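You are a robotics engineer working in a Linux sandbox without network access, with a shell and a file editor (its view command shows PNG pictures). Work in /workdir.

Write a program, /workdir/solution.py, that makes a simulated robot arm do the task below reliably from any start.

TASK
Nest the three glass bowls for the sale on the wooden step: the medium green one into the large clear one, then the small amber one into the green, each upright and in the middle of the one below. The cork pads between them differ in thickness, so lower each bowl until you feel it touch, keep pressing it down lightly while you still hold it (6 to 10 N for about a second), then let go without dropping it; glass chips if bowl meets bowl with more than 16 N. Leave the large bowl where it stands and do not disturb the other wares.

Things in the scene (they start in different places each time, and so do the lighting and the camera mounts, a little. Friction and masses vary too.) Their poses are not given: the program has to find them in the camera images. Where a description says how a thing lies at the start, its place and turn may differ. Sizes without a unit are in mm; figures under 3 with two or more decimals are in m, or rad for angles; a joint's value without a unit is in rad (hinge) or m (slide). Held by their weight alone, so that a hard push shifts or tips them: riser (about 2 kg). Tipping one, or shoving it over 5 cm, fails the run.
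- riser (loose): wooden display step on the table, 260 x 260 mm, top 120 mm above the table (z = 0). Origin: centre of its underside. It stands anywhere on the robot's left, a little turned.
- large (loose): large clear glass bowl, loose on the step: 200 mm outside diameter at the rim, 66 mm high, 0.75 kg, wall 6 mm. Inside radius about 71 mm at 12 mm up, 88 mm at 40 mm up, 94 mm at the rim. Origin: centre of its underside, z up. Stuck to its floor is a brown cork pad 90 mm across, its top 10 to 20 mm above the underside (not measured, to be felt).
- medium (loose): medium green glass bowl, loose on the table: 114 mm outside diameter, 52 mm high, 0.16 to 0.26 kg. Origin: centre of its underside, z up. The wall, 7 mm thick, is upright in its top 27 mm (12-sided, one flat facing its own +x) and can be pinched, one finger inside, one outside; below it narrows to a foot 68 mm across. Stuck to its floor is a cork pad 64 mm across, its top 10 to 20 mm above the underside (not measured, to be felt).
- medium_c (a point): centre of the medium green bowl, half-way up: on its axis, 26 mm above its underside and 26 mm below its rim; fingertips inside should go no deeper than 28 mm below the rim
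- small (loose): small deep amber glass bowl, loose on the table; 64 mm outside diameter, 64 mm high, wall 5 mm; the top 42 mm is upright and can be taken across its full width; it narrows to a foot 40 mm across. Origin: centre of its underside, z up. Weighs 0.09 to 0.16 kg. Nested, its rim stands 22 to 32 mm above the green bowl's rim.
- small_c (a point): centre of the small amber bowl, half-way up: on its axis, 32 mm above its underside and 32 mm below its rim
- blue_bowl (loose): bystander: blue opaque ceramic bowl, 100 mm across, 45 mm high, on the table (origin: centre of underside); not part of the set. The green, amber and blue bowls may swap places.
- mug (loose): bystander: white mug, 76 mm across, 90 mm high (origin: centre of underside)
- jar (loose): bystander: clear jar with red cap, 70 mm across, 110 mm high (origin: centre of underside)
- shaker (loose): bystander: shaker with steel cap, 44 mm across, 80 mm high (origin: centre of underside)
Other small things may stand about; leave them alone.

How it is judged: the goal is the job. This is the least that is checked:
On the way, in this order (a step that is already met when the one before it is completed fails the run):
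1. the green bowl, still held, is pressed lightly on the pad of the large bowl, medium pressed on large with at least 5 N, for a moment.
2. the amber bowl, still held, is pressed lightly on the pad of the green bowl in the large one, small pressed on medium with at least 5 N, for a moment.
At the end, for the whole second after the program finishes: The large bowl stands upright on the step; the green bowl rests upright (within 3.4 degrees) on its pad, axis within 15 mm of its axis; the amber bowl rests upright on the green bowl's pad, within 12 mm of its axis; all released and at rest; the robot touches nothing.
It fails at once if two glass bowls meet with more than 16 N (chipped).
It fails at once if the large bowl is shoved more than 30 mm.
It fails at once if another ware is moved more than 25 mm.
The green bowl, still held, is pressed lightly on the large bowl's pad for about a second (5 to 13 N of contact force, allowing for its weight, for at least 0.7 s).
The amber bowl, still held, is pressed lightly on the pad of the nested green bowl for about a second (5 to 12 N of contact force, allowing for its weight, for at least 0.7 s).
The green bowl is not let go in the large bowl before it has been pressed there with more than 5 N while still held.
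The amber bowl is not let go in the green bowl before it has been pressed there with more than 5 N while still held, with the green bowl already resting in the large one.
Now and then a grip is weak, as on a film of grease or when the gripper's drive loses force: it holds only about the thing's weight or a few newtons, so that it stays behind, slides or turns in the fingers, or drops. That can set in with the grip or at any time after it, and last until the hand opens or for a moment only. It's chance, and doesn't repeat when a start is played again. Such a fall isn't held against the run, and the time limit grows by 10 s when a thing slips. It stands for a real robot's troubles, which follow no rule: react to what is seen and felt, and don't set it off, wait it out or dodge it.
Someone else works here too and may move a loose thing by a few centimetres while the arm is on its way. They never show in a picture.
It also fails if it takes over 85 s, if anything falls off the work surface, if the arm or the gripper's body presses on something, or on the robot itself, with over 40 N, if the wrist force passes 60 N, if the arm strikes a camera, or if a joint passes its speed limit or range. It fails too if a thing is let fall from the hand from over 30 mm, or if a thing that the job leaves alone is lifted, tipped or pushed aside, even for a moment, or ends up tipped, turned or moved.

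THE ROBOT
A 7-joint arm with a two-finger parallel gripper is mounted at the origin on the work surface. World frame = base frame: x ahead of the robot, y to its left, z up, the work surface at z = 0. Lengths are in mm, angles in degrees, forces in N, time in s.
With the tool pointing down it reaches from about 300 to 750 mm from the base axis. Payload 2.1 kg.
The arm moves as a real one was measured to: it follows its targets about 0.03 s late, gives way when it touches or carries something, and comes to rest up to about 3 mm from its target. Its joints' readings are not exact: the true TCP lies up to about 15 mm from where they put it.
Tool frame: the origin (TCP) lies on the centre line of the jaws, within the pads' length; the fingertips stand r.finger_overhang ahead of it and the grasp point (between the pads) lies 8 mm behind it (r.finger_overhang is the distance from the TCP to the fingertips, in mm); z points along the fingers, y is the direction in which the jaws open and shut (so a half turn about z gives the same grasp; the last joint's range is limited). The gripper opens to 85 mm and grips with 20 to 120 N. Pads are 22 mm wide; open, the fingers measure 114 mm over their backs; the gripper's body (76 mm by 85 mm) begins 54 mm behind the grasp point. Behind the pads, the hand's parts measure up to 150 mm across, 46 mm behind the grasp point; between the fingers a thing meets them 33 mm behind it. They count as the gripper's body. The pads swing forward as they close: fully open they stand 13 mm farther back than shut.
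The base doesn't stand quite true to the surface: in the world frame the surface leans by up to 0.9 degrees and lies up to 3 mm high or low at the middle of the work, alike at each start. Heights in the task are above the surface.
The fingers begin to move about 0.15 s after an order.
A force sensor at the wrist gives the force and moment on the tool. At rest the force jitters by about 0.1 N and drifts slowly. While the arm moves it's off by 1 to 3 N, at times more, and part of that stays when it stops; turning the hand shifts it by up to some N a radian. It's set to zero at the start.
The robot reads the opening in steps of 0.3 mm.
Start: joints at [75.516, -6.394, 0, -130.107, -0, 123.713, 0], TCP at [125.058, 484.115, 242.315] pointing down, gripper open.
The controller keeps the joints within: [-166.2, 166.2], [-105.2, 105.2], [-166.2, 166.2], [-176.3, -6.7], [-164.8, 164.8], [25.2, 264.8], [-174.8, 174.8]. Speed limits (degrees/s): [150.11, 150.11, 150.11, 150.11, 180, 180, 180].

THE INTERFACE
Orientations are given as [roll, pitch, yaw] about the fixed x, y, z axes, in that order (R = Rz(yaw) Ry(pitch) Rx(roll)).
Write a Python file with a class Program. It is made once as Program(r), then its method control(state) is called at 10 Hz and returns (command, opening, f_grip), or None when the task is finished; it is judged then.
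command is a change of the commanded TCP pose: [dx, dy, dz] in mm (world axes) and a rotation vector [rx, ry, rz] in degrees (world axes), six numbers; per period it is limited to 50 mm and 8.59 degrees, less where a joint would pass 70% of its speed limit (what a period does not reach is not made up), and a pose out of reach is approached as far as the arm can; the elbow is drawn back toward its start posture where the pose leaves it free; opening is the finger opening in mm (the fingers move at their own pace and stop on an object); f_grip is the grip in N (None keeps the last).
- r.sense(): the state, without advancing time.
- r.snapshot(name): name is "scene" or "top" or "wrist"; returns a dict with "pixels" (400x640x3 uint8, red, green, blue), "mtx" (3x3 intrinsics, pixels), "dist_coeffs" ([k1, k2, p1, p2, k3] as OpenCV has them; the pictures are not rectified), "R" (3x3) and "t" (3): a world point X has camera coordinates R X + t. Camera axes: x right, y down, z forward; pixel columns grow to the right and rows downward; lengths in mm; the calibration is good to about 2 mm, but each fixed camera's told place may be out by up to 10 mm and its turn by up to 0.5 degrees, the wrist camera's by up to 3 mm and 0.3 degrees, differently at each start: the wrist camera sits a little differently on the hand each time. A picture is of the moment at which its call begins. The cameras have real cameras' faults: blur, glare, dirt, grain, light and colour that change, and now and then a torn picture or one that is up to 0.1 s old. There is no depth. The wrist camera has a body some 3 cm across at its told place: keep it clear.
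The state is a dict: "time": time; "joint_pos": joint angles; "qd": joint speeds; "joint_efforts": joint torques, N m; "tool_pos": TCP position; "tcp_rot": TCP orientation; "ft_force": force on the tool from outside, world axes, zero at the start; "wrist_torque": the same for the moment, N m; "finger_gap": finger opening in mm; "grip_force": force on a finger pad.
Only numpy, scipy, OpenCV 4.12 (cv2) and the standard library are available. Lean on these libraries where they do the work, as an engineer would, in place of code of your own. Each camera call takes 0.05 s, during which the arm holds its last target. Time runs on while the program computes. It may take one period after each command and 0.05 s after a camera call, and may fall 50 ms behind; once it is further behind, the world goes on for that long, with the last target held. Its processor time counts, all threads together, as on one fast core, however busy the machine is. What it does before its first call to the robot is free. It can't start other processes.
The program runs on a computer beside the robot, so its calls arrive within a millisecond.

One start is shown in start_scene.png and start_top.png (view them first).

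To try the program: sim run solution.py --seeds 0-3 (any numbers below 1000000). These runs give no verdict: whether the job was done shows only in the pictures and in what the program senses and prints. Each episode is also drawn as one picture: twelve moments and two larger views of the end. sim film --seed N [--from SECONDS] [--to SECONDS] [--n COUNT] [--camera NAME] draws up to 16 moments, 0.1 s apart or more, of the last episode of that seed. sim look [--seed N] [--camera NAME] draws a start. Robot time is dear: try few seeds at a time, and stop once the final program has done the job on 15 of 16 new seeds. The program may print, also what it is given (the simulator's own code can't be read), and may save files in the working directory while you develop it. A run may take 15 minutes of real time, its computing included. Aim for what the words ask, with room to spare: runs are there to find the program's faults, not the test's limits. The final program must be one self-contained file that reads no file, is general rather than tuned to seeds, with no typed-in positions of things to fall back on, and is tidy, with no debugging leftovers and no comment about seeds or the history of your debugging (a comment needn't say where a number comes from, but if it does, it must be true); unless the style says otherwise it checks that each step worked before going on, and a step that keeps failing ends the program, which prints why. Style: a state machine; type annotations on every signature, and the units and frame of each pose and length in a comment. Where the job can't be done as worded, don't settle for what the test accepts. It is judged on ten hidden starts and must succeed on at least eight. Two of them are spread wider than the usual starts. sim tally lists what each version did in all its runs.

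```bash
cd /workdir; ls -la; sim --help; python3 -V; nproc
```

View /workdir/start_scene.png

View /workdir/start_top.png

```text
total 616
drwxr-xr-x  3 agent agent   4096 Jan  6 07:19 .
drwxr-xr-x 23 root  root    4096 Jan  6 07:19 ..
drwxr-xr-x  2 agent agent   4096 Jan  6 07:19 pics
-rw-r--r--  1 agent agent 330041 Jan  1  1970 start_scene.png
-rw-r--r--  1 agent agent 284217 Jan  1  1970 start_top.png
usage: sim [-h] {run,look,film,tally} ...

positional arguments:
  {run,look,film,tally}

options:
  -h, --help            show this help message and exit
Python 3.13.15
4
```

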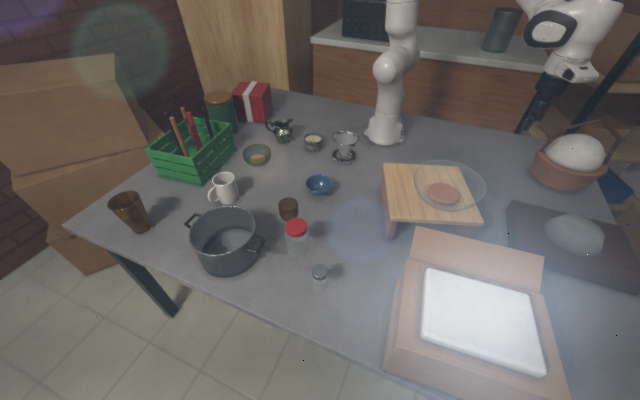

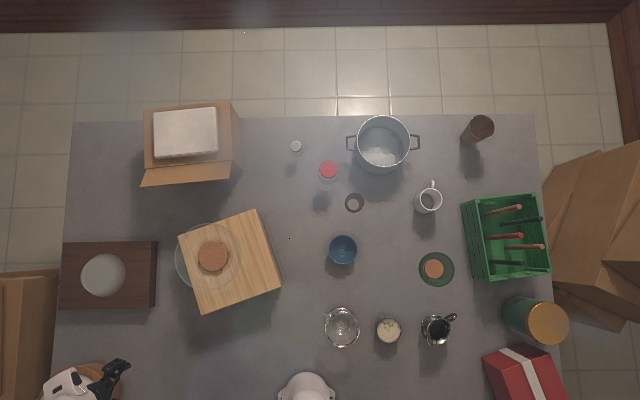

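```bash
cd /workdir; sim run -h; sim look -h; sim film -h; sim tally; ls pics; for s in 1 2 3; do sim look --seed $s --camera top; done; python3 -c "import cv2,scipy,numpy;print(cv2.__version__,scipy.__version__,numpy.__version__)"; pip list 2>/dev/null
```

```text
usage: sim run [-h] [--seeds SEEDS] [--film] program

positional arguments:
  program

options:
  -h, --help     show this help message and exit
  --seeds SEEDS
  --film
usage: sim look [-h] [--seed SEED] [--camera CAMERA]

options:
  -h, --help       show this help message and exit
  --seed SEED
  --camera CAMERA
usage: sim film [-h] [--seed SEED] [--from START] [--to STOP] [--n N]
                [--camera CAMERA]

options:
  -h, --help       show this help message and exit
  --seed SEED
  --from START
  --to STOP
  --n N
  --camera CAMERA
no runs yet
picture: /workdir/pics/look_1.png
picture: /workdir/pics/look_2.png
picture: /workdir/pics/look_3.png
4.12.0 1.16.1 2.3.5
```

```bash
cd /workdir; mkdir -p d; cat > cap.py <<'E'
import numpy as np, pickle, time, os
class Program:
    def __init__(s,r):
        s.r=r
    def control(s,st):
        d={n:[s.r.snapshot(n) for _ in range(2)] for n in("top","scene","wrist")}
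        d['st']=st; d['fo']=s.r.finger_overhang
        print(st, s.r.finger_overhang, [a for a in dir(s.r) if not a.startswith('_')])
        for n in("top","scene","wrist"):
            c=d[n][0]; print(n,c['mtx'],c['dist_coeffs'],c['R'],-np.array(c['R']).T@c['t'], c.keys())
        pickle.dump(d,open('/workdir/d/cap_%d.pkl'%time.time_ns(),'wb'))
        return None
E
time sim run cap.py --seeds 0-1; ls d pics
```

View /workdir/pics/look_1.png

View /workdir/pics/look_2.png

```text
seed 0: ran (1.6 s)
  peaks (forces smoothed over 0.04 s; joint_speed as a share of its limit): {'wrist_N': 0.03, 'joint_speed': 0.0}
  printed:
    {'time': 0.0, 'joint_pos': array([ 7.55010972e+01, -6.44304546e+00, -3.35842777e-04, -1.30248761e+02,
           -3.71674900e-03,  1.23738476e+02,  1.25435107e-04]), 'qd': array([-0.13508575, -0.03973029, -0.09453826,  0.00331331,  0.05561493,
            0.20013284, -0.00170659]), 'joint_efforts': array([  0.36886351, -27.20917126,   0.29016389,  23.61670939,
             0.66526879,   2.58817075,   0.09363108]), 'tool_pos': array([124.98933189, 483.27931367, 241.6610943 ]), 'tcp_rot': array([1.79996949e+02, 6.72400540e-02, 7.55027024e+01]), 'ft_force': array([0., 0., 0.]), 'wrist_torque': array([-0.00225132, -0.00145624, -0.00338634]), 'grip_force': 0.0, 'finger_gap': 85.39999999999999} 11.0 ['PlanningError', 'finger_overhang', 'sense', 'snapshot']
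    top [[360.09444444   0.         323.37777778]
     [  0.         359.63888889 199.73888889]
     [  0.           0.           1.        ]] [-0.0562   0.06441  0.0006   0.00081 -0.02084] [[ 8.17875394e-03 -9.99966210e-01  8.28954935e-04]
     [-9.90782997e-01 -8.21573037e-03 -1.35209297e-01]
     [ 1.35211538e-01  2.84529114e-04 -9.90816713e-01]] [ 456.23583526  -72.88443314 1243.56439888] dict_keys(['pixels', 'mtx', 'dist_coeffs', 'R', 't'])
    scene [[274.59259259   0.         319.5       ]
     [  0.         274.59259259 199.5       ]
     [  0.           0.           1.        ]] [-0.0091  0.0116  0.      0.      0.    ] [[-0.36541116  0.93082958  0.00556617]
     [ 0.67371726  0.26859464 -0.68844896]
     [-0.6423237  -0.24781691 -0.72526343]] [1153.35349069  136.00343586  716.34567998] dict_keys(['pixels', 'mtx', 'dist_coeffs', 'R', 't'])
    wrist [[392.68   0.   327.41]
     [  0.   392.18 203.48]
     [  0.     0.     1.  ]] [-5.493e-02  6.111e-02 -2.000e-05  1.050e-03 -2.057e-02] [[-9.68179934e-01  2.50254332e-01 -6.20903838e-04]
     [ 2.36770745e-01  9.16812644e-01  3.21549670e-01]
     [ 8.10384503e-02  3.11170926e-01 -9.46892509e-01]] [109.0702421  402.42696078 374.31644267] dict_keys(['pixels', 'mtx', 'dist_coeffs', 'R', 't'])
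seed 1: ran (1.6 s)
  peaks (forces smoothed over 0.04 s; joint_speed as a share of its limit): {'wrist_N': 0.03, 'joint_speed': 0.0}
  printed:
    {'time': 0.0, 'joint_pos': array([ 7.55011722e+01, -6.44297674e+00, -4.40426240e-04, -1.30248836e+02,
           -3.69556459e-03,  1.23738674e+02, -2.27927033e-05]), 'qd': array([-0.11626774,  0.00806071,  0.15097918,  0.11463972,  0.07176843,
            0.10245269,  0.03516131]), 'joint_efforts': array([  0.37087894, -27.19417452,   0.29737337,  23.63456133,
             0.6786277 ,   2.59393054,   0.09339628]), 'tool_pos': array([124.98956598, 483.27954575, 241.66020935]), 'tcp_rot': array([1.79996979e+02, 6.71850756e-02, 7.55028099e+01]), 'ft_force': array([0., 0., 0.]), 'wrist_torque': array([ 0.00334167, -0.0076456 ,  0.00226203]), 'grip_force': 0.0, 'finger_gap': 85.39999999999999} 11.0 ['PlanningError', 'finger_overhang', 'sense', 'snapshot']
    top [[360.09444444   0.         323.37777778]
     [  0.         359.63888889 199.73888889]
     [  0.           0.           1.        ]] [-0.0562   0.06441  0.0006   0.00081 -0.02084] [[ 0.01416718 -0.99959603  0.02463866]
     [-0.99009015 -0.01746706 -0.13934275]
     [ 0.13971682 -0.0224204  -0.98993764]] [ 450.85285225  -50.72373486 1222.19730969] dict_keys(['pixels', 'mtx', 'dist_coeffs', 'R', 't'])
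    scene [[274.59259259   0.         319.5       ]
     [  0.         274.59259259 199.5       ]
     [  0.           0.           1.        ]] [-0.0091  0.0116  0.      0.      0.    ] [[-0.40349496  0.91481344 -0.01755546]
     [ 0.68971112  0.29148984 -0.66282142]
     [-0.6012407  -0.2795533  -0.74857168]] [1139.26810911  157.91578595  712.79172187] dict_keys(['pixels', 'mtx', 'dist_coeffs', 'R', 't'])
    wrist [[392.68   0.   327.41]
     [  0.   392.18 203.48]
     [  0.     0.     1.  ]] [-5.493e-02  6.111e-02 -2.000e-05  1.050e-03 -2.057e-02] [[-9.68179934e-01  2.50254332e-01 -6.20903838e-04]
     [ 2.36770745e-01  9.16812644e-01  3.21549670e-01]
     [ 8.10384503e-02  3.11170926e-01 -9.46892509e-01]] [109.06768261 402.42799885 374.31535463] dict_keys(['pixels', 'mtx', 'dist_coeffs', 'R', 't'])
2 run
d:
cap_1799220015749608060.pkl
cap_1799220017497795160.pkl

pics:
look_1.png
look_2.png
look_3.png

real	0m8.367s
user	0m0.033s
sys	0m0.004s
```

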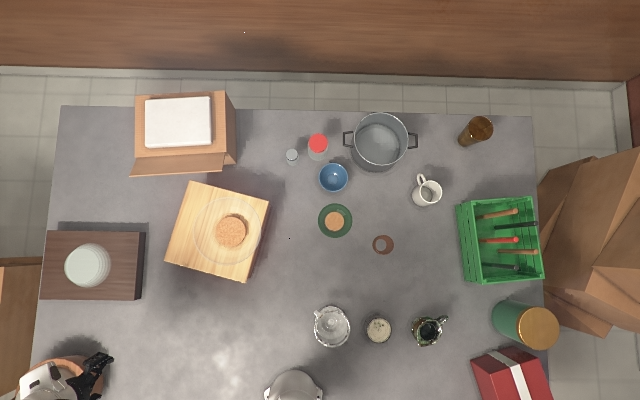

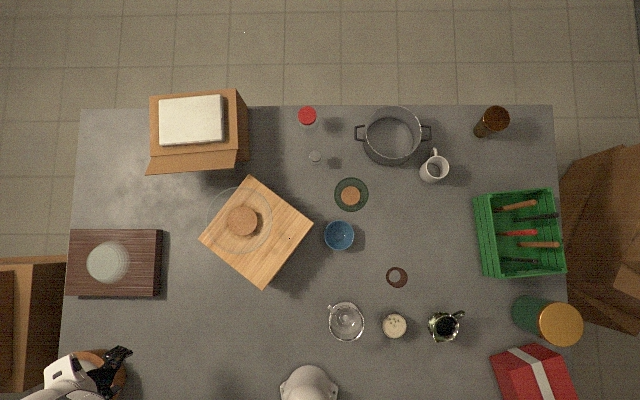

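```bash
cd /workdir; for s in 4 5 6 7 8 9 10 11 12 13 14; do sim look --seed $s --camera top >/dev/null; done; python3 -c "
import cv2,numpy as np
ims=[cv2.imread(f'pics/look_{s}.png') for s in range(3,15)]
print(ims[0].shape)
cv2.imwrite('m.png',np.vstack([np.hstack([i[70:400,40:600] for i in ims[k:k+3]]) for k in range(0,12,3)]))
"; sim look --seed 0 --camera wrist
```

View /workdir/m.png

View /workdir/pics/look_0.png

```text
(400, 640, 3)
picture: /workdir/pics/look_15.png
```

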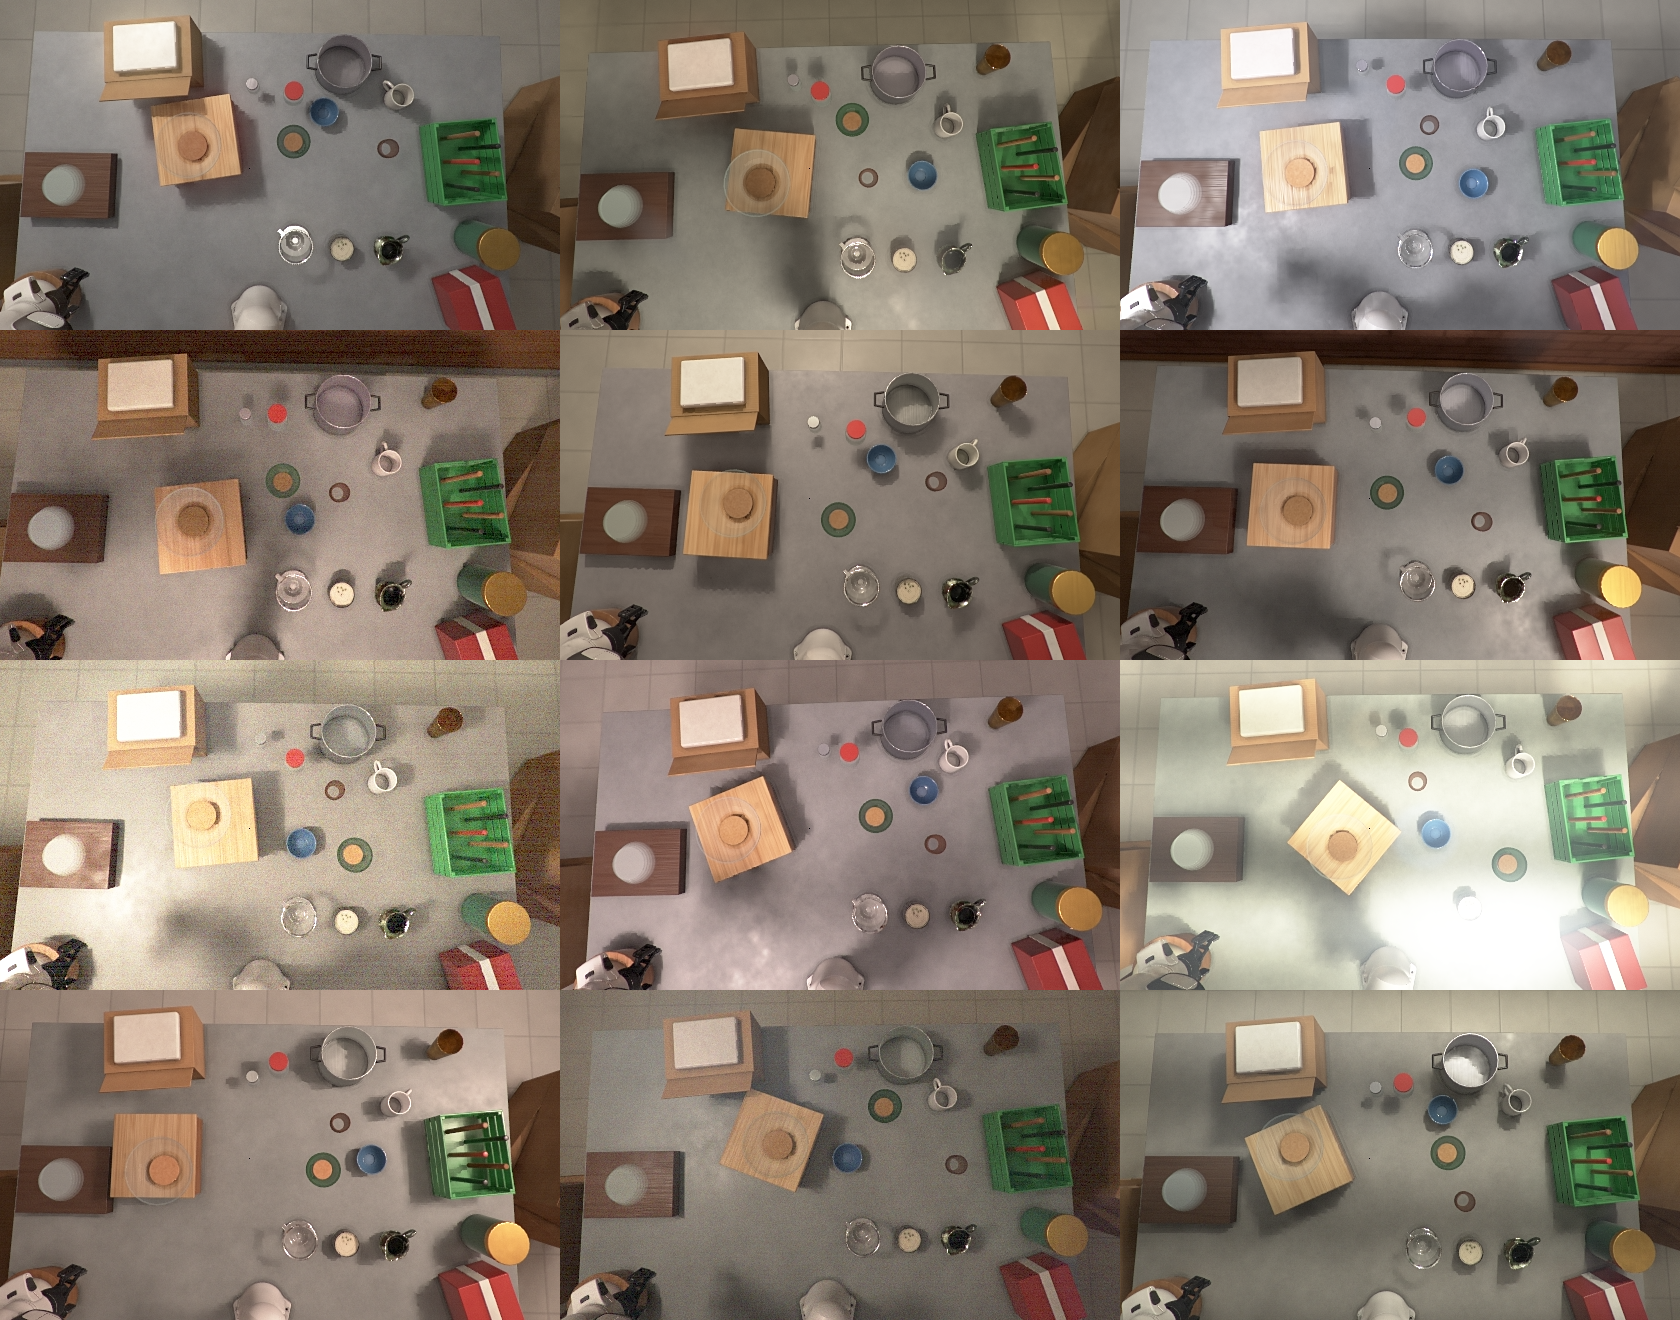

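```text
The path /workdir/pics/look_0.png does not exist. Please provide a valid path.
```

View /workdir/pics/look_15.png

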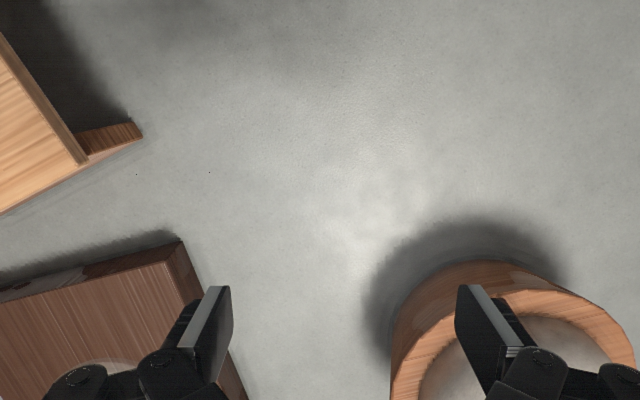

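```bash
cd /workdir; mkdir -p tops; for s in $(seq 1 14); do cp pics/look_$s.png tops/$s.png; done; for s in $(seq 15 48); do p=$(sim look --seed $s --camera top | awk '{print $2}'); cp $p tops/$s.png; done; 
cat > t1.py <<'E'
import cv2,numpy as np,pickle,glob
c=pickle.load(open(sorted(glob.glob('d/cap*'))[0],'rb'))['top'][0]
def ortho(img,z,x0=150,x1=850,y0=-550,y1=550,s=2.):
    X,Y=np.meshgrid(np.arange(x1,x0,-s),np.arange(y1,y0,-s),indexing='ij')
    P=np.stack([X,Y,np.full_like(X,z)],-1).reshape(-1,3)
    uv=cv2.projectPoints(P,cv2.Rodrigues(c['R'])[0],c['t'],c['mtx'],np.array(c['dist_coeffs']))[0].reshape(*X.shape,2).astype('f4')
    return cv2.remap(img,uv,None,cv2.INTER_LINEAR)
ims=[ortho(cv2.imread(f'tops/{s}.png'),40,s=3.) for s in range(15,49)]
ims+= [ims[0]*0]
cv2.imwrite('m.png',np.vstack([np.hstack(ims[k:k+5]) for k in range(0,35,5)]))
E
python3 t1.py
```

View /workdir/m.png

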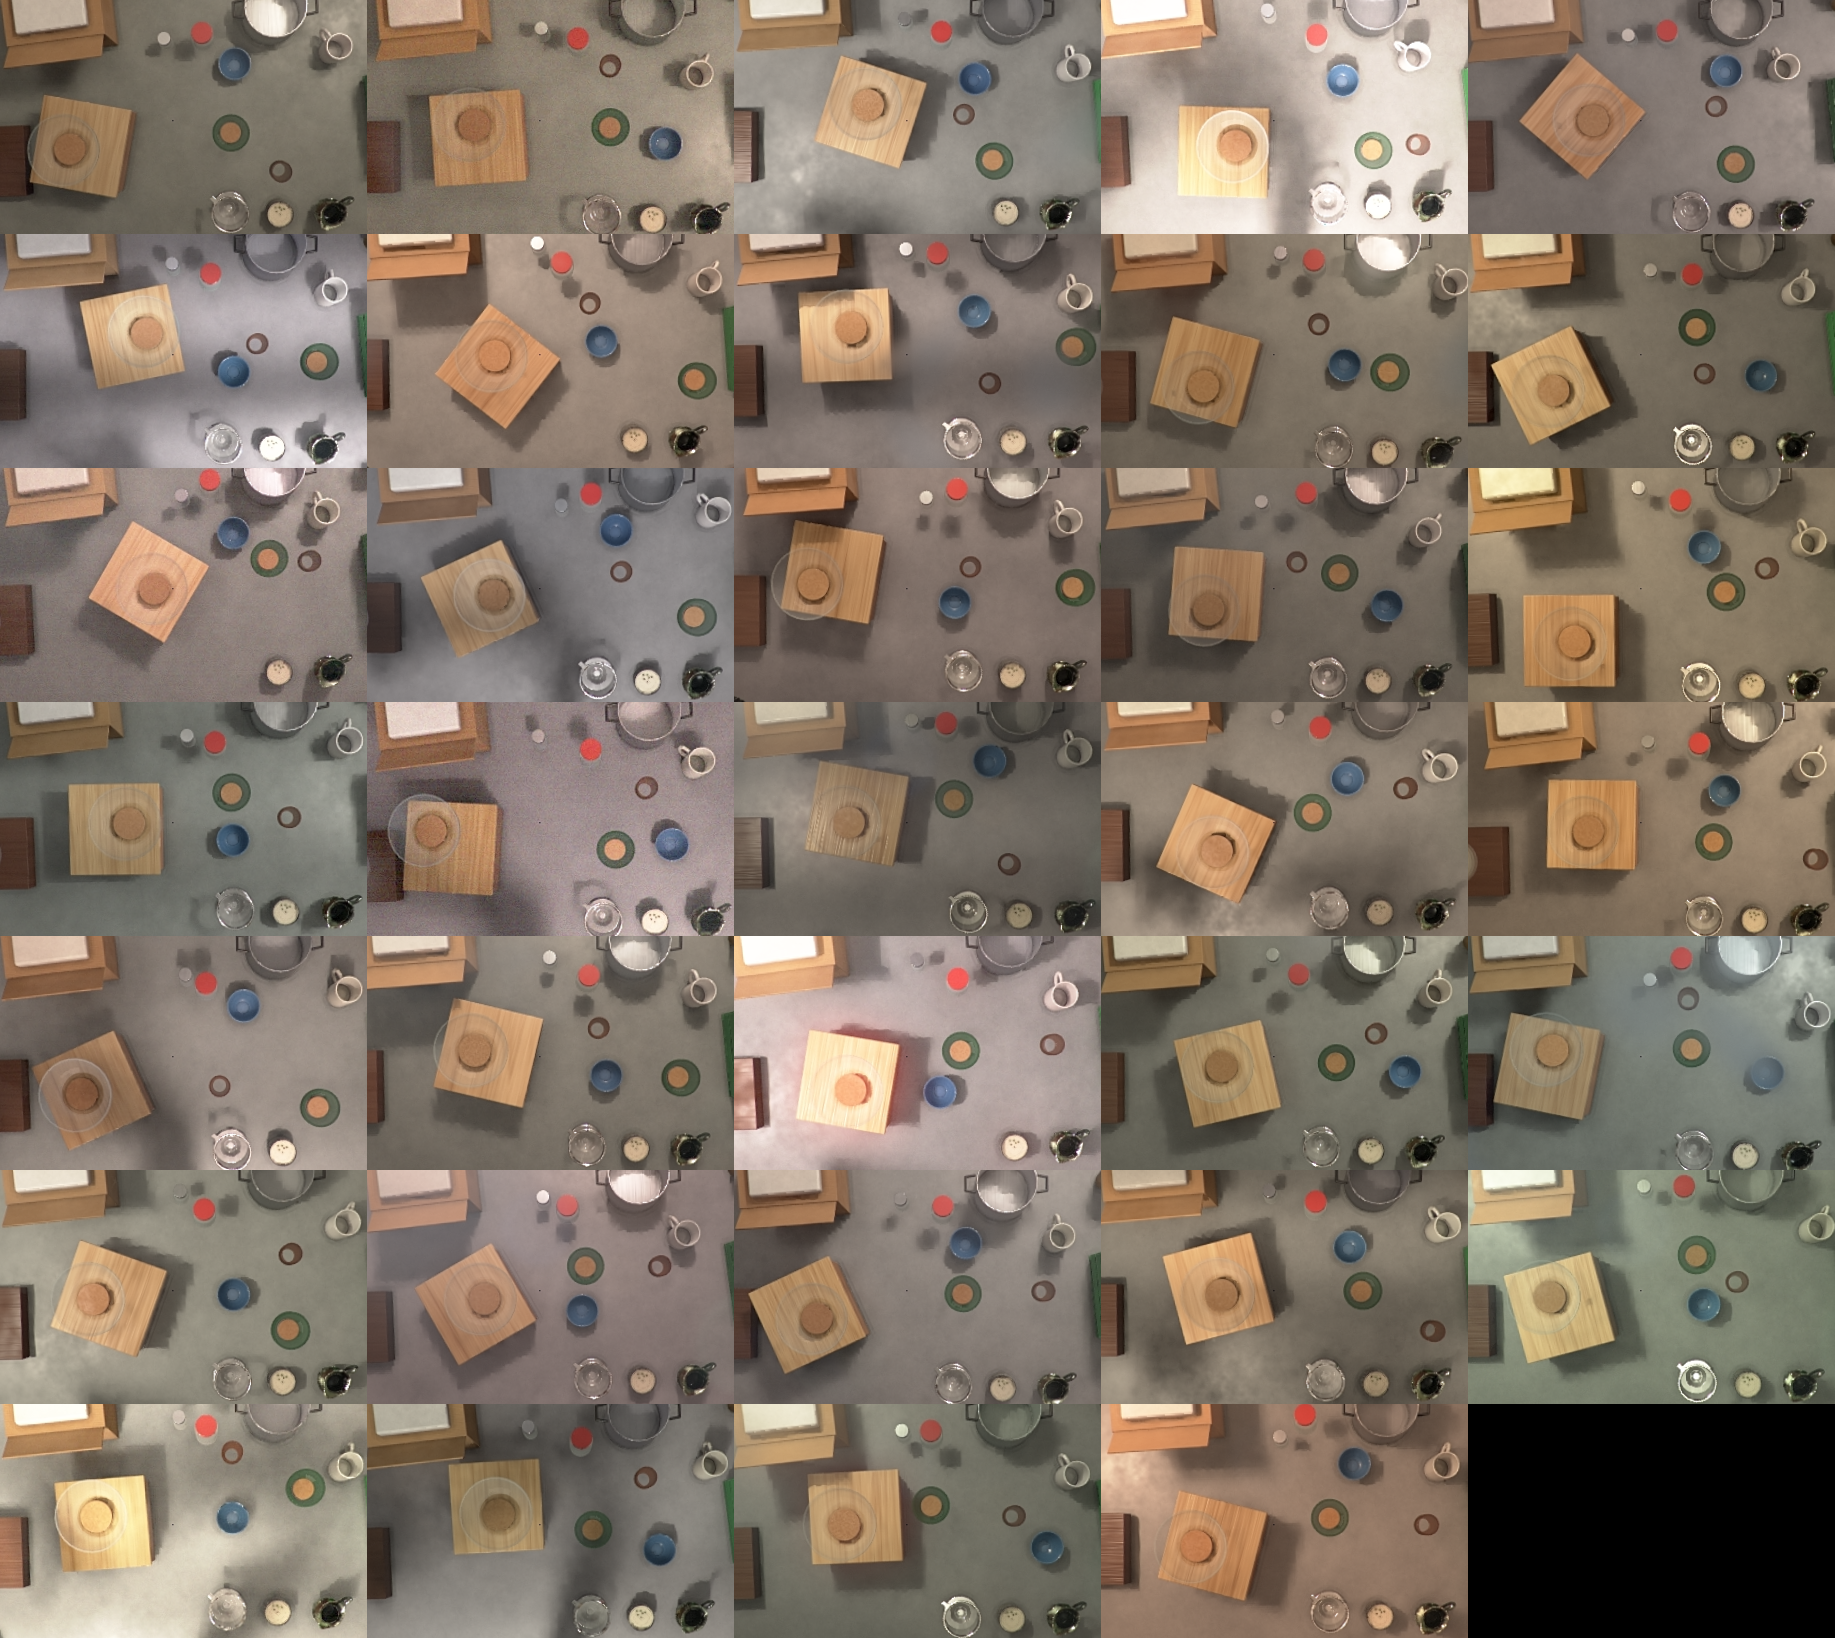

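```bash
cd /workdir; cat > vis.py <<'E'
import cv2, numpy as np, math
from dataclasses import dataclass
Array=np.ndarray
cv2.setNumThreads(1)
class View:
    def __init__(self, shot):
        self.pixels=np.ascontiguousarray(shot["pixels"])
        self.mtx=np.asarray(shot["mtx"],float); self.dist=np.asarray(shot["dist_coeffs"],float)
        self.R=np.asarray(shot["R"],float); self.t=np.asarray(shot["t"],float)
        self.eye=-self.R.T@self.t
    def project(self,P):
        c=P@self.R.T+self.t
        z=np.maximum(c[...,2],1.)
        x,y=c[...,0]/z,c[...,1]/z
        k1,k2,p1,p2,k3=self.dist
        r2=np.minimum(x*x+y*y,1.5); g=1+r2*(k1+r2*(k2+r2*k3))
        u=x*g+2*p1*x*y+p2*(r2+2*x*x); v=y*g+p1*(r2+2*y*y)+2*p2*x*y
        return np.stack([self.mtx[0,0]*u+self.mtx[0,2],self.mtx[1,1]*v+self.mtx[1,2]],-1)
    def plan(self,lo,hi,z,cell):
        X,Y=np.meshgrid(np.arange(lo[0],hi[0],cell),np.arange(lo[1],hi[1],cell),indexing='ij')
        P=np.stack([X,Y,np.full_like(X,z)],-1)
        uv=self.project(P).astype('f4')
        return cv2.remap(self.pixels,uv,None,cv2.INTER_LINEAR,borderMode=cv2.BORDER_REPLICATE),P
def chans(img):
    l=np.log(img.astype('f4')+12)
    return l[...,0]-l[...,1], l[...,0]-l[...,2], l.mean(-1)
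def band(f,r0,r1,cell,n=8):
    k=int(r1/cell)+1
    X,Y=np.mgrid[-k:k+1,-k:k+1]*cell
    r=np.hypot(X,Y); s=(np.arctan2(Y,X)%(2*np.pi)*n/(2*np.pi)).astype(int)%n
    out=[]
    for i in range(n):
        K=((r>=r0)&(r<=r1)&(s==i)).astype('f4')
        out.append(cv2.filter2D(f,-1,K/K.sum(),borderType=cv2.BORDER_REPLICATE))
    return np.array(out)
def most(d): return np.sort(d,0)[:4].mean(0)
def score(kind,img,cell):
    red,warm,lum=chans(img)
    B=lambda f,a,b,n=8:band(f,a,b,cell,n)
    if kind=='green':
        ring=B(red,39,51)
        return np.minimum(most(B(red,8,26)-ring)/2.5,most(B(red,61,69)-ring))
    if kind=='amber':
        ring=B(red,21,30); 
        f=red-0.3*lum
        fr=B(f,21,30)
        return np.minimum.reduce([most(ring-B(red,37,44))*2,most(fr-B(f,37,44)),most(fr-B(f,0,11,1))*1.5])
    if kind=='pad':
        f=red-0.25*lum
        w=warm-np.median(warm)
        return np.minimum.reduce([most(B(f,32,43)-B(f,51,62)),0.5*most(B(w,51,62)),0.5*most(B(w,10,40))])
E
cat > t2.py <<'E'
from vis import *
import pickle,glob,time
c=pickle.load(open(sorted(glob.glob('d/cap*'))[0],'rb'))['top'][0]
ims=[]
for s in range(1,49):
    im=cv2.imread(f'tops/{s}.png'); c['pixels']=im[...,::-1]; v=View(c); o=f'{s:2d} '
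    t=time.time()
    for kind,z,col in(('green',30,(0,255,0)),('amber',40,(0,0,255)),('pad',135,(255,0,0))):
        img,P=v.plan((200,-560),(800,560),z,3.)
        S=score(kind,img,3.)
        i=np.unravel_index(S.argmax(),S.shape); p=P[i]; b=S[i]
        S[np.linalg.norm(P-p,axis=-1)<50]=-1
        o+=f'{kind} {p[:2]} {b:.3f}/{S.max():.3f}  '
        cv2.drawMarker(im,tuple(v.project(p).astype(int)),col,0,10,2)
    print(o,round(time.time()-t,2)); ims.append(im[130:330,150:480])
cv2.imwrite('m.png',np.vstack([np.hstack(ims[k:k+6]) for k in range(0,48,6)]))
E
python3 t2.py
```

View /workdir/m.png

```text
 1 green [ 548. -113.] 0.174/0.005  amber [ 473. -272.] 0.261/0.008  pad [506. 199.] 0.128/0.052   0.49
 2 green [ 638. -167.] 0.080/0.009  amber [ 371. -317.] 0.321/0.014  pad [725. 418.] 0.066/0.051   0.46
 3 green [ 584. -107.] 0.092/0.007  amber [ 563. -425.] 0.248/0.029  pad [548. 199.] 0.134/0.062   0.46
 4 green [ 653. -104.] 0.182/0.001  amber [ 461. -158.] 0.306/0.023  pad [443. 166.] 0.145/0.082   0.41
 5 green [ 509. -116.] 0.119/0.001  amber [ 635. -161.] 0.210/0.008  pad [470. 232.] 0.101/0.050   0.39
 6 green [548. -74.] 0.127/0.011  amber [ 512. -260.] 0.325/0.048  pad [416. 187.] 0.081/0.072   0.53
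 7 green [425. -62.] 0.140/0.003  amber [ 551. -383.] 0.229/0.015  pad [338. 496.] 0.053/0.046   0.5
 8 green [509. -26.] 0.139/0.002  amber [ 419. -335.] 0.275/0.024  pad [449. 238.] 0.088/0.070   0.4
 9 green [ 410. -311.] 0.088/0.006  amber [ 620. -245.] 0.296/0.016  pad [524. 166.] 0.050/0.028   0.4
10 green [ 533. -182.] 0.124/0.002  amber [ 443. -377.] 0.284/0.023  pad [680. 403.] 0.070/0.042   0.39
11 green [ 377. -425.] 0.068/0.000  amber [ 647. -122.] 0.208/0.006  pad [428. 103.] 0.125/0.060   0.41
12 green [ 458. -212.] 0.152/0.004  amber [ 611. -263.] 0.304/0.017  pad [446. 280.] 0.078/0.063   0.41
13 green [ 668. -215.] 0.129/0.004  amber [ 476. -452.] 0.182/0.029  pad [524. 118.] 0.088/0.037   0.41
14 green [ 515. -224.] 0.105/0.005  amber [ 356. -278.] 0.251/0.009  pad [512. 250.] 0.077/0.030   0.41
15 green [ 455. -143.] 0.107/0.001  amber [ 338. -290.] 0.204/0.014  pad [407. 310.] 0.111/0.078   0.4
16 green [ 470. -179.] 0.164/0.004  amber [ 653. -176.] 0.298/0.022  pad [473. 205.] 0.099/0.057   0.4
17 green [ 368. -230.] 0.144/0.001  amber [ 506. -137.] 0.279/0.020  pad [530. 130.] 0.123/0.064   0.41
18 green [ 401. -263.] 0.069/0.006  amber [ 419. -398.] 0.257/0.033  pad [419. 127.] 0.131/0.044   0.4
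19 green [ 362. -254.] 0.138/0.002  amber [ 533. -191.] 0.257/0.007  pad [695. 448.] 0.044/0.038   0.4
20 green [ 467. -407.] 0.131/0.004  amber [ 521. -218.] 0.283/0.012  pad [545.  97.] 0.126/0.061   0.4
21 green [ 413. -440.] 0.148/0.001  amber [ 641. -116.] 0.321/0.030  pad [737. 454.] 0.048/0.048   0.39
22 green [ 512. -473.] 0.062/0.005  amber [ 404. -215.] 0.293/0.022  pad [557. 175.] 0.153/0.055   0.4
23 green [ 437. -317.] 0.128/0.008  amber [ 581. -101.] 0.316/0.016  pad [320. 487.] 0.040/0.038   0.4
24 green [ 569. -134.] 0.154/0.006  amber [ 434. -158.] 0.294/0.030  pad [386. 262.] 0.111/0.077   0.42
25 green [ 581. -257.] 0.126/0.008  amber [ 572. -374.] 0.187/0.010  pad [482.  76.] 0.130/0.047   0.42
26 green [ 404. -437.] 0.070/0.003  amber [ 539. -209.] 0.323/0.012  pad [467. 151.] 0.121/0.062   0.52
27 green [ 494. -473.] 0.151/0.002  amber [ 554. -155.] 0.288/0.009  pad [659. 247.] 0.046/0.038   0.51
28 green [ 539. -167.] 0.105/0.002  amber [569. -38.] 0.285/0.017  pad [425. 202.] 0.053/0.039   0.54
29 green [ 482. -221.] 0.099/0.005  amber [ 551. -344.] 0.273/0.021  pad [686. 442.] 0.066/0.041   0.53
30 green [ 581. -146.] 0.083/0.007  amber [ 506. -314.] 0.264/0.013  pad [482. 148.] 0.080/0.061   0.54
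31 green [ 407. -194.] 0.132/0.004  amber [ 593. -284.] 0.225/0.043  pad [464. 322.] 0.111/0.066   0.54
32 green [ 560. -107.] 0.099/0.004  amber [ 365. -272.] 0.244/0.023  pad [488. 181.] 0.075/0.038   0.54
33 green [518. -83.] 0.151/0.007  amber [ 590. -359.] 0.291/0.011  pad [737. 433.] 0.073/0.044   0.54
34 green [ 434. -188.] 0.133/0.001  amber [ 380. -491.] 0.232/0.013  pad [458. 169.] 0.076/0.049   0.54
35 green [ 335. -410.] 0.079/0.002  amber [ 401. -107.] 0.292/0.014  pad [383. 274.] 0.127/0.083   0.54
36 green [ 428. -389.] 0.115/0.001  amber [ 575. -143.] 0.306/0.009  pad [500. 205.] 0.063/0.036   0.54
37 green [ 506. -128.] 0.155/0.007  amber [ 524. -401.] 0.239/0.011  pad [392. 175.] 0.082/0.052   0.55
38 green [ 473. -158.] 0.145/0.000  amber [ 557. -272.] 0.325/0.011  pad [458. 172.] 0.129/0.039   0.55
39 green [ 515. -119.] 0.077/0.000  amber [ 662. -110.] 0.114/0.014  pad [500. 268.] 0.090/0.061   0.55
40 green [ 371. -320.] 0.135/0.004  amber [ 599. -317.] 0.318/0.013  pad [461. 241.] 0.095/0.063   0.56
41 green [ 563. -104.] 0.129/0.008  amber [ 563. -326.] 0.271/0.012  pad [461. 178.] 0.080/0.029   0.55
42 green [ 482. -137.] 0.138/0.004  amber [ 488. -377.] 0.212/0.016  pad [407. 271.] 0.130/0.055   0.56
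43 green [ 488. -233.] 0.122/0.010  amber [ 368. -443.] 0.261/0.007  pad [476. 166.] 0.105/0.068   0.54
44 green [ 599. -131.] 0.115/0.006  amber [ 515. -254.] 0.210/0.009  pad [467. 274.] 0.104/0.048   0.55
45 green [ 599. -365.] 0.147/0.002  amber [ 704. -143.] 0.321/0.020  pad [710. 433.] 0.063/0.040   0.55
46 green [ 476. -125.] 0.133/0.002  amber [ 629. -284.] 0.317/0.025  pad [515. 136.] 0.102/0.070   0.56
47 green [548. -38.] 0.106/0.000  amber [ 515. -287.] 0.225/0.015  pad [482. 196.] 0.107/0.031   0.55
48 green [ 512. -134.] 0.106/0.002  amber [ 488. -425.] 0.239/0.014  pad [425. 235.] 0.109/0.043   0.56
```

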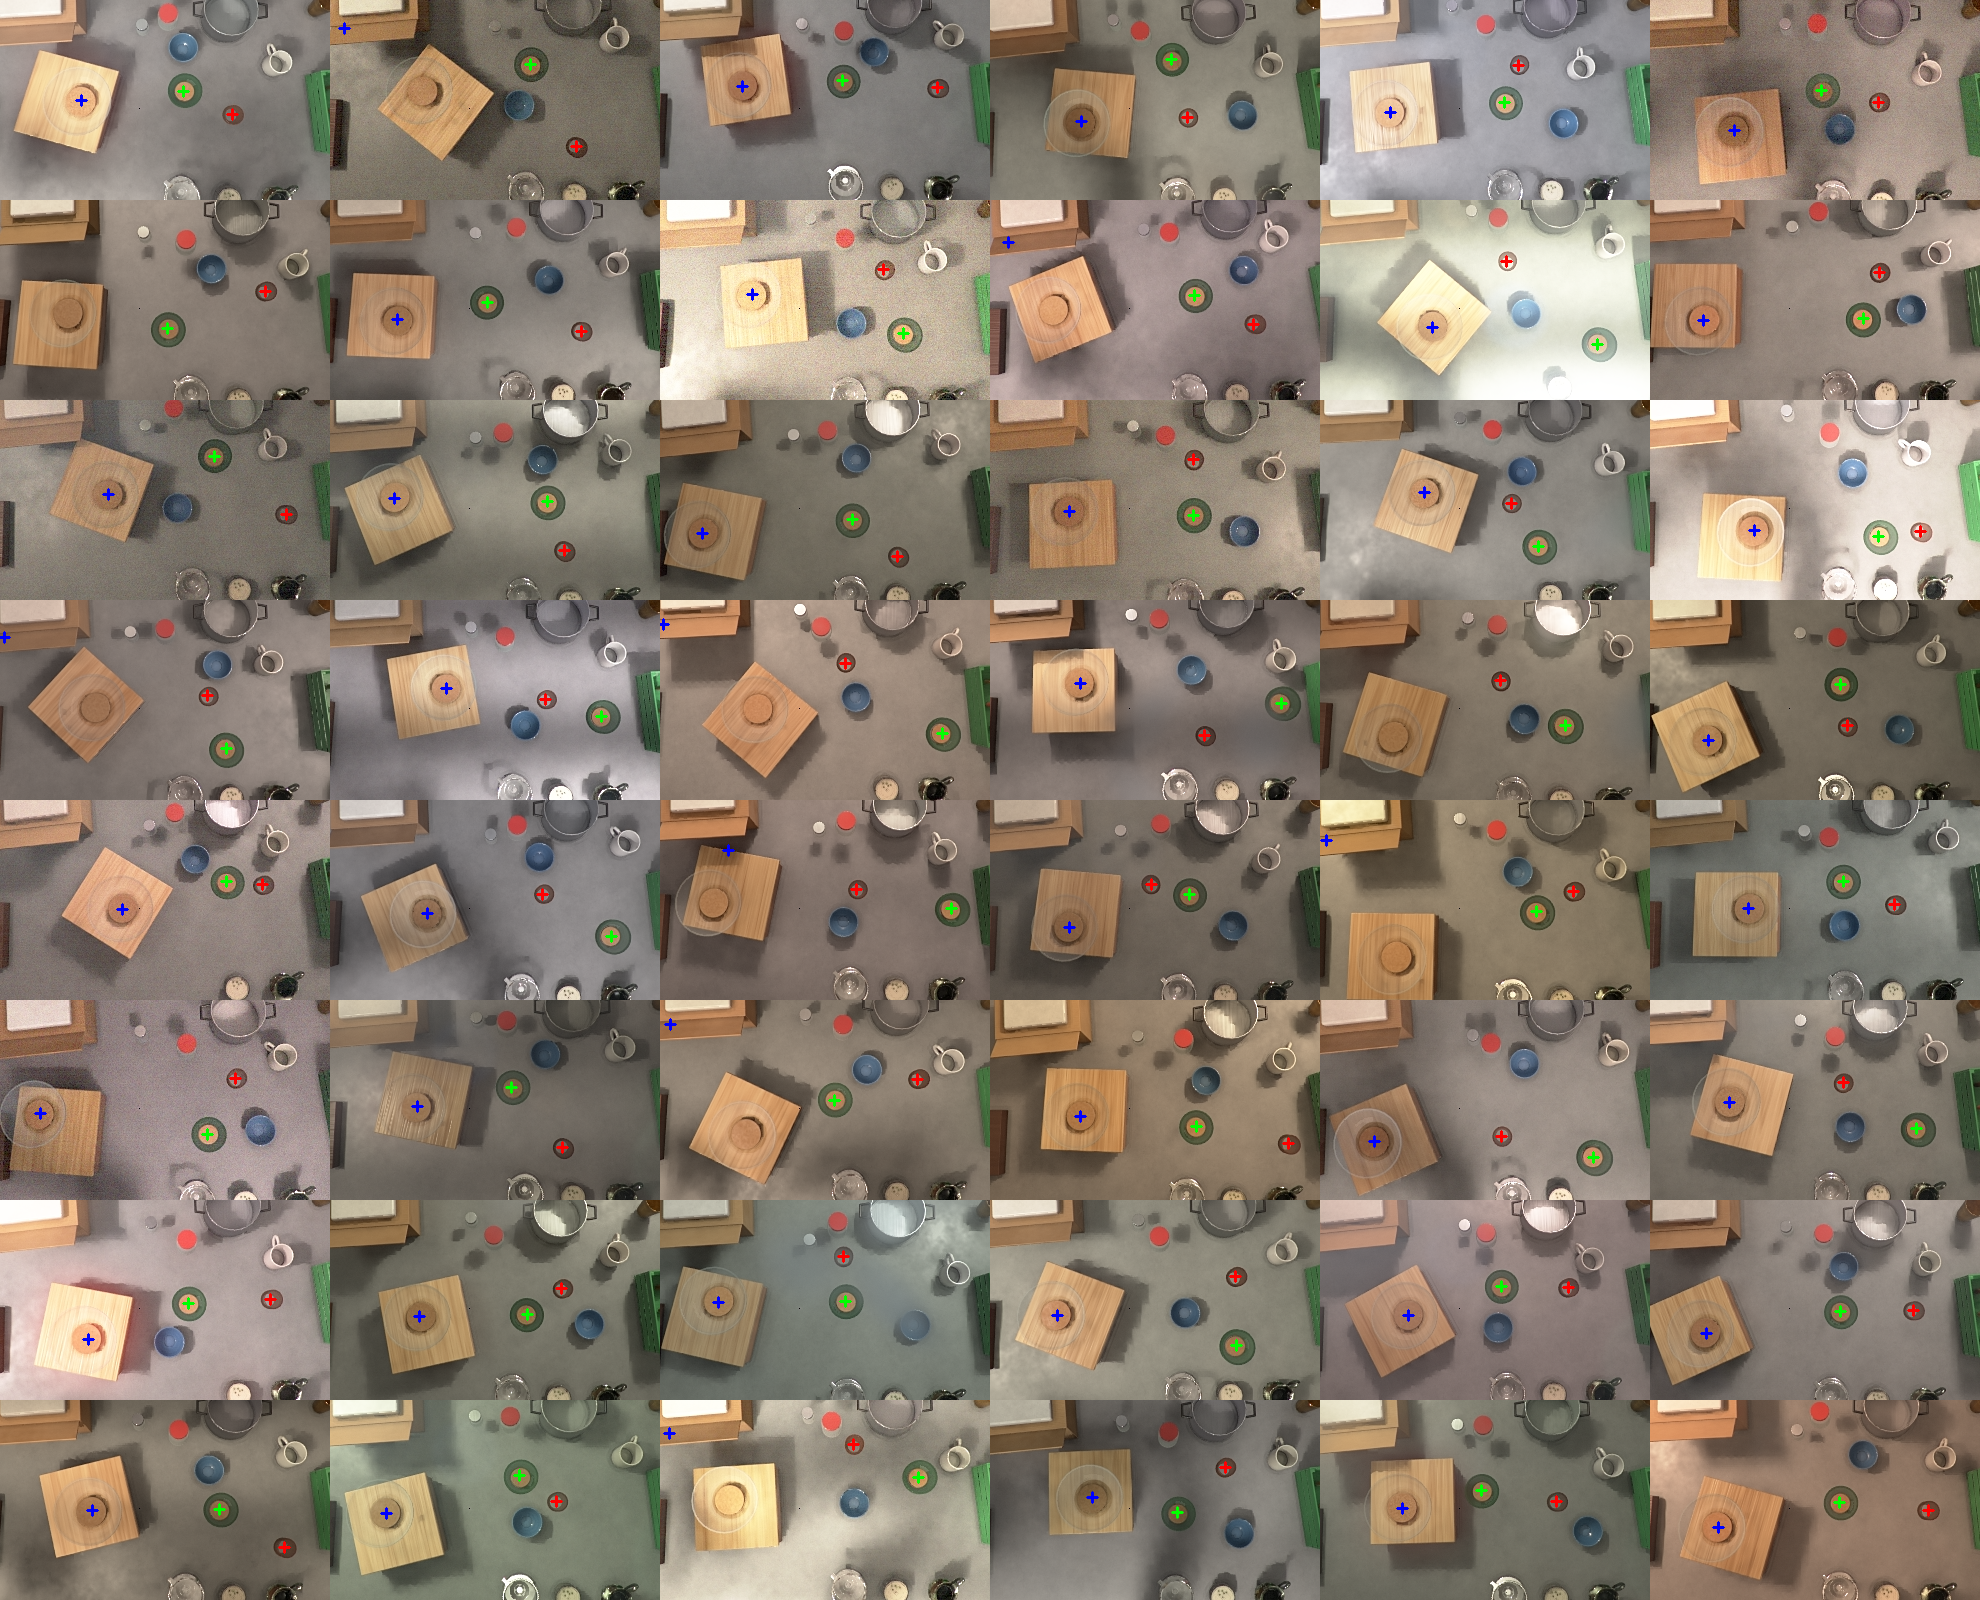

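```bash
cd /workdir; cat >> vis.py <<'E'
def roundness(img,radius,cell,width=1.0,floor=0.02):
    l=cv2.GaussianBlur(np.log(img.astype('f4')+12),(0,0),0.8)
    gx=cv2.Sobel(l,-1,0,1)/8; gy=cv2.Sobel(l,-1,1,0)/8
    n=(gx*gx+gy*gy).mean(-1)+floor**2
    c=(gx*gx-gy*gy).mean(-1)/n; s=(2*gx*gy).mean(-1)/n
    k=int(radius/cell+3*width)+1
    X,Y=np.mgrid[-k:k+1,-k:k+1]
    w=np.exp(-0.5*((np.hypot(X,Y)-radius/cell)/width)**2); w/=w.sum(); a=2*np.arctan2(Y,X)
    return cv2.filter2D(c,-1,(w*np.cos(a)).astype('f4'))+cv2.filter2D(s,-1,(w*np.sin(a)).astype('f4'))
_sc=score
def score(kind,img,cell):
    if kind!='pad': return _sc(kind,img,cell)
    red,warm,lum=chans(img)
    w=warm-np.median(warm)
    return roundness(img,45,cell,floor=0.012)*np.clip(most(band(w,10,60,cell))/0.15,0,1)
E
python3 t2.py | awk '{print $1,$(NF-3),$(NF-2),$(NF-1)}' | column -c 160
```

```text
bash: column: command not found
```

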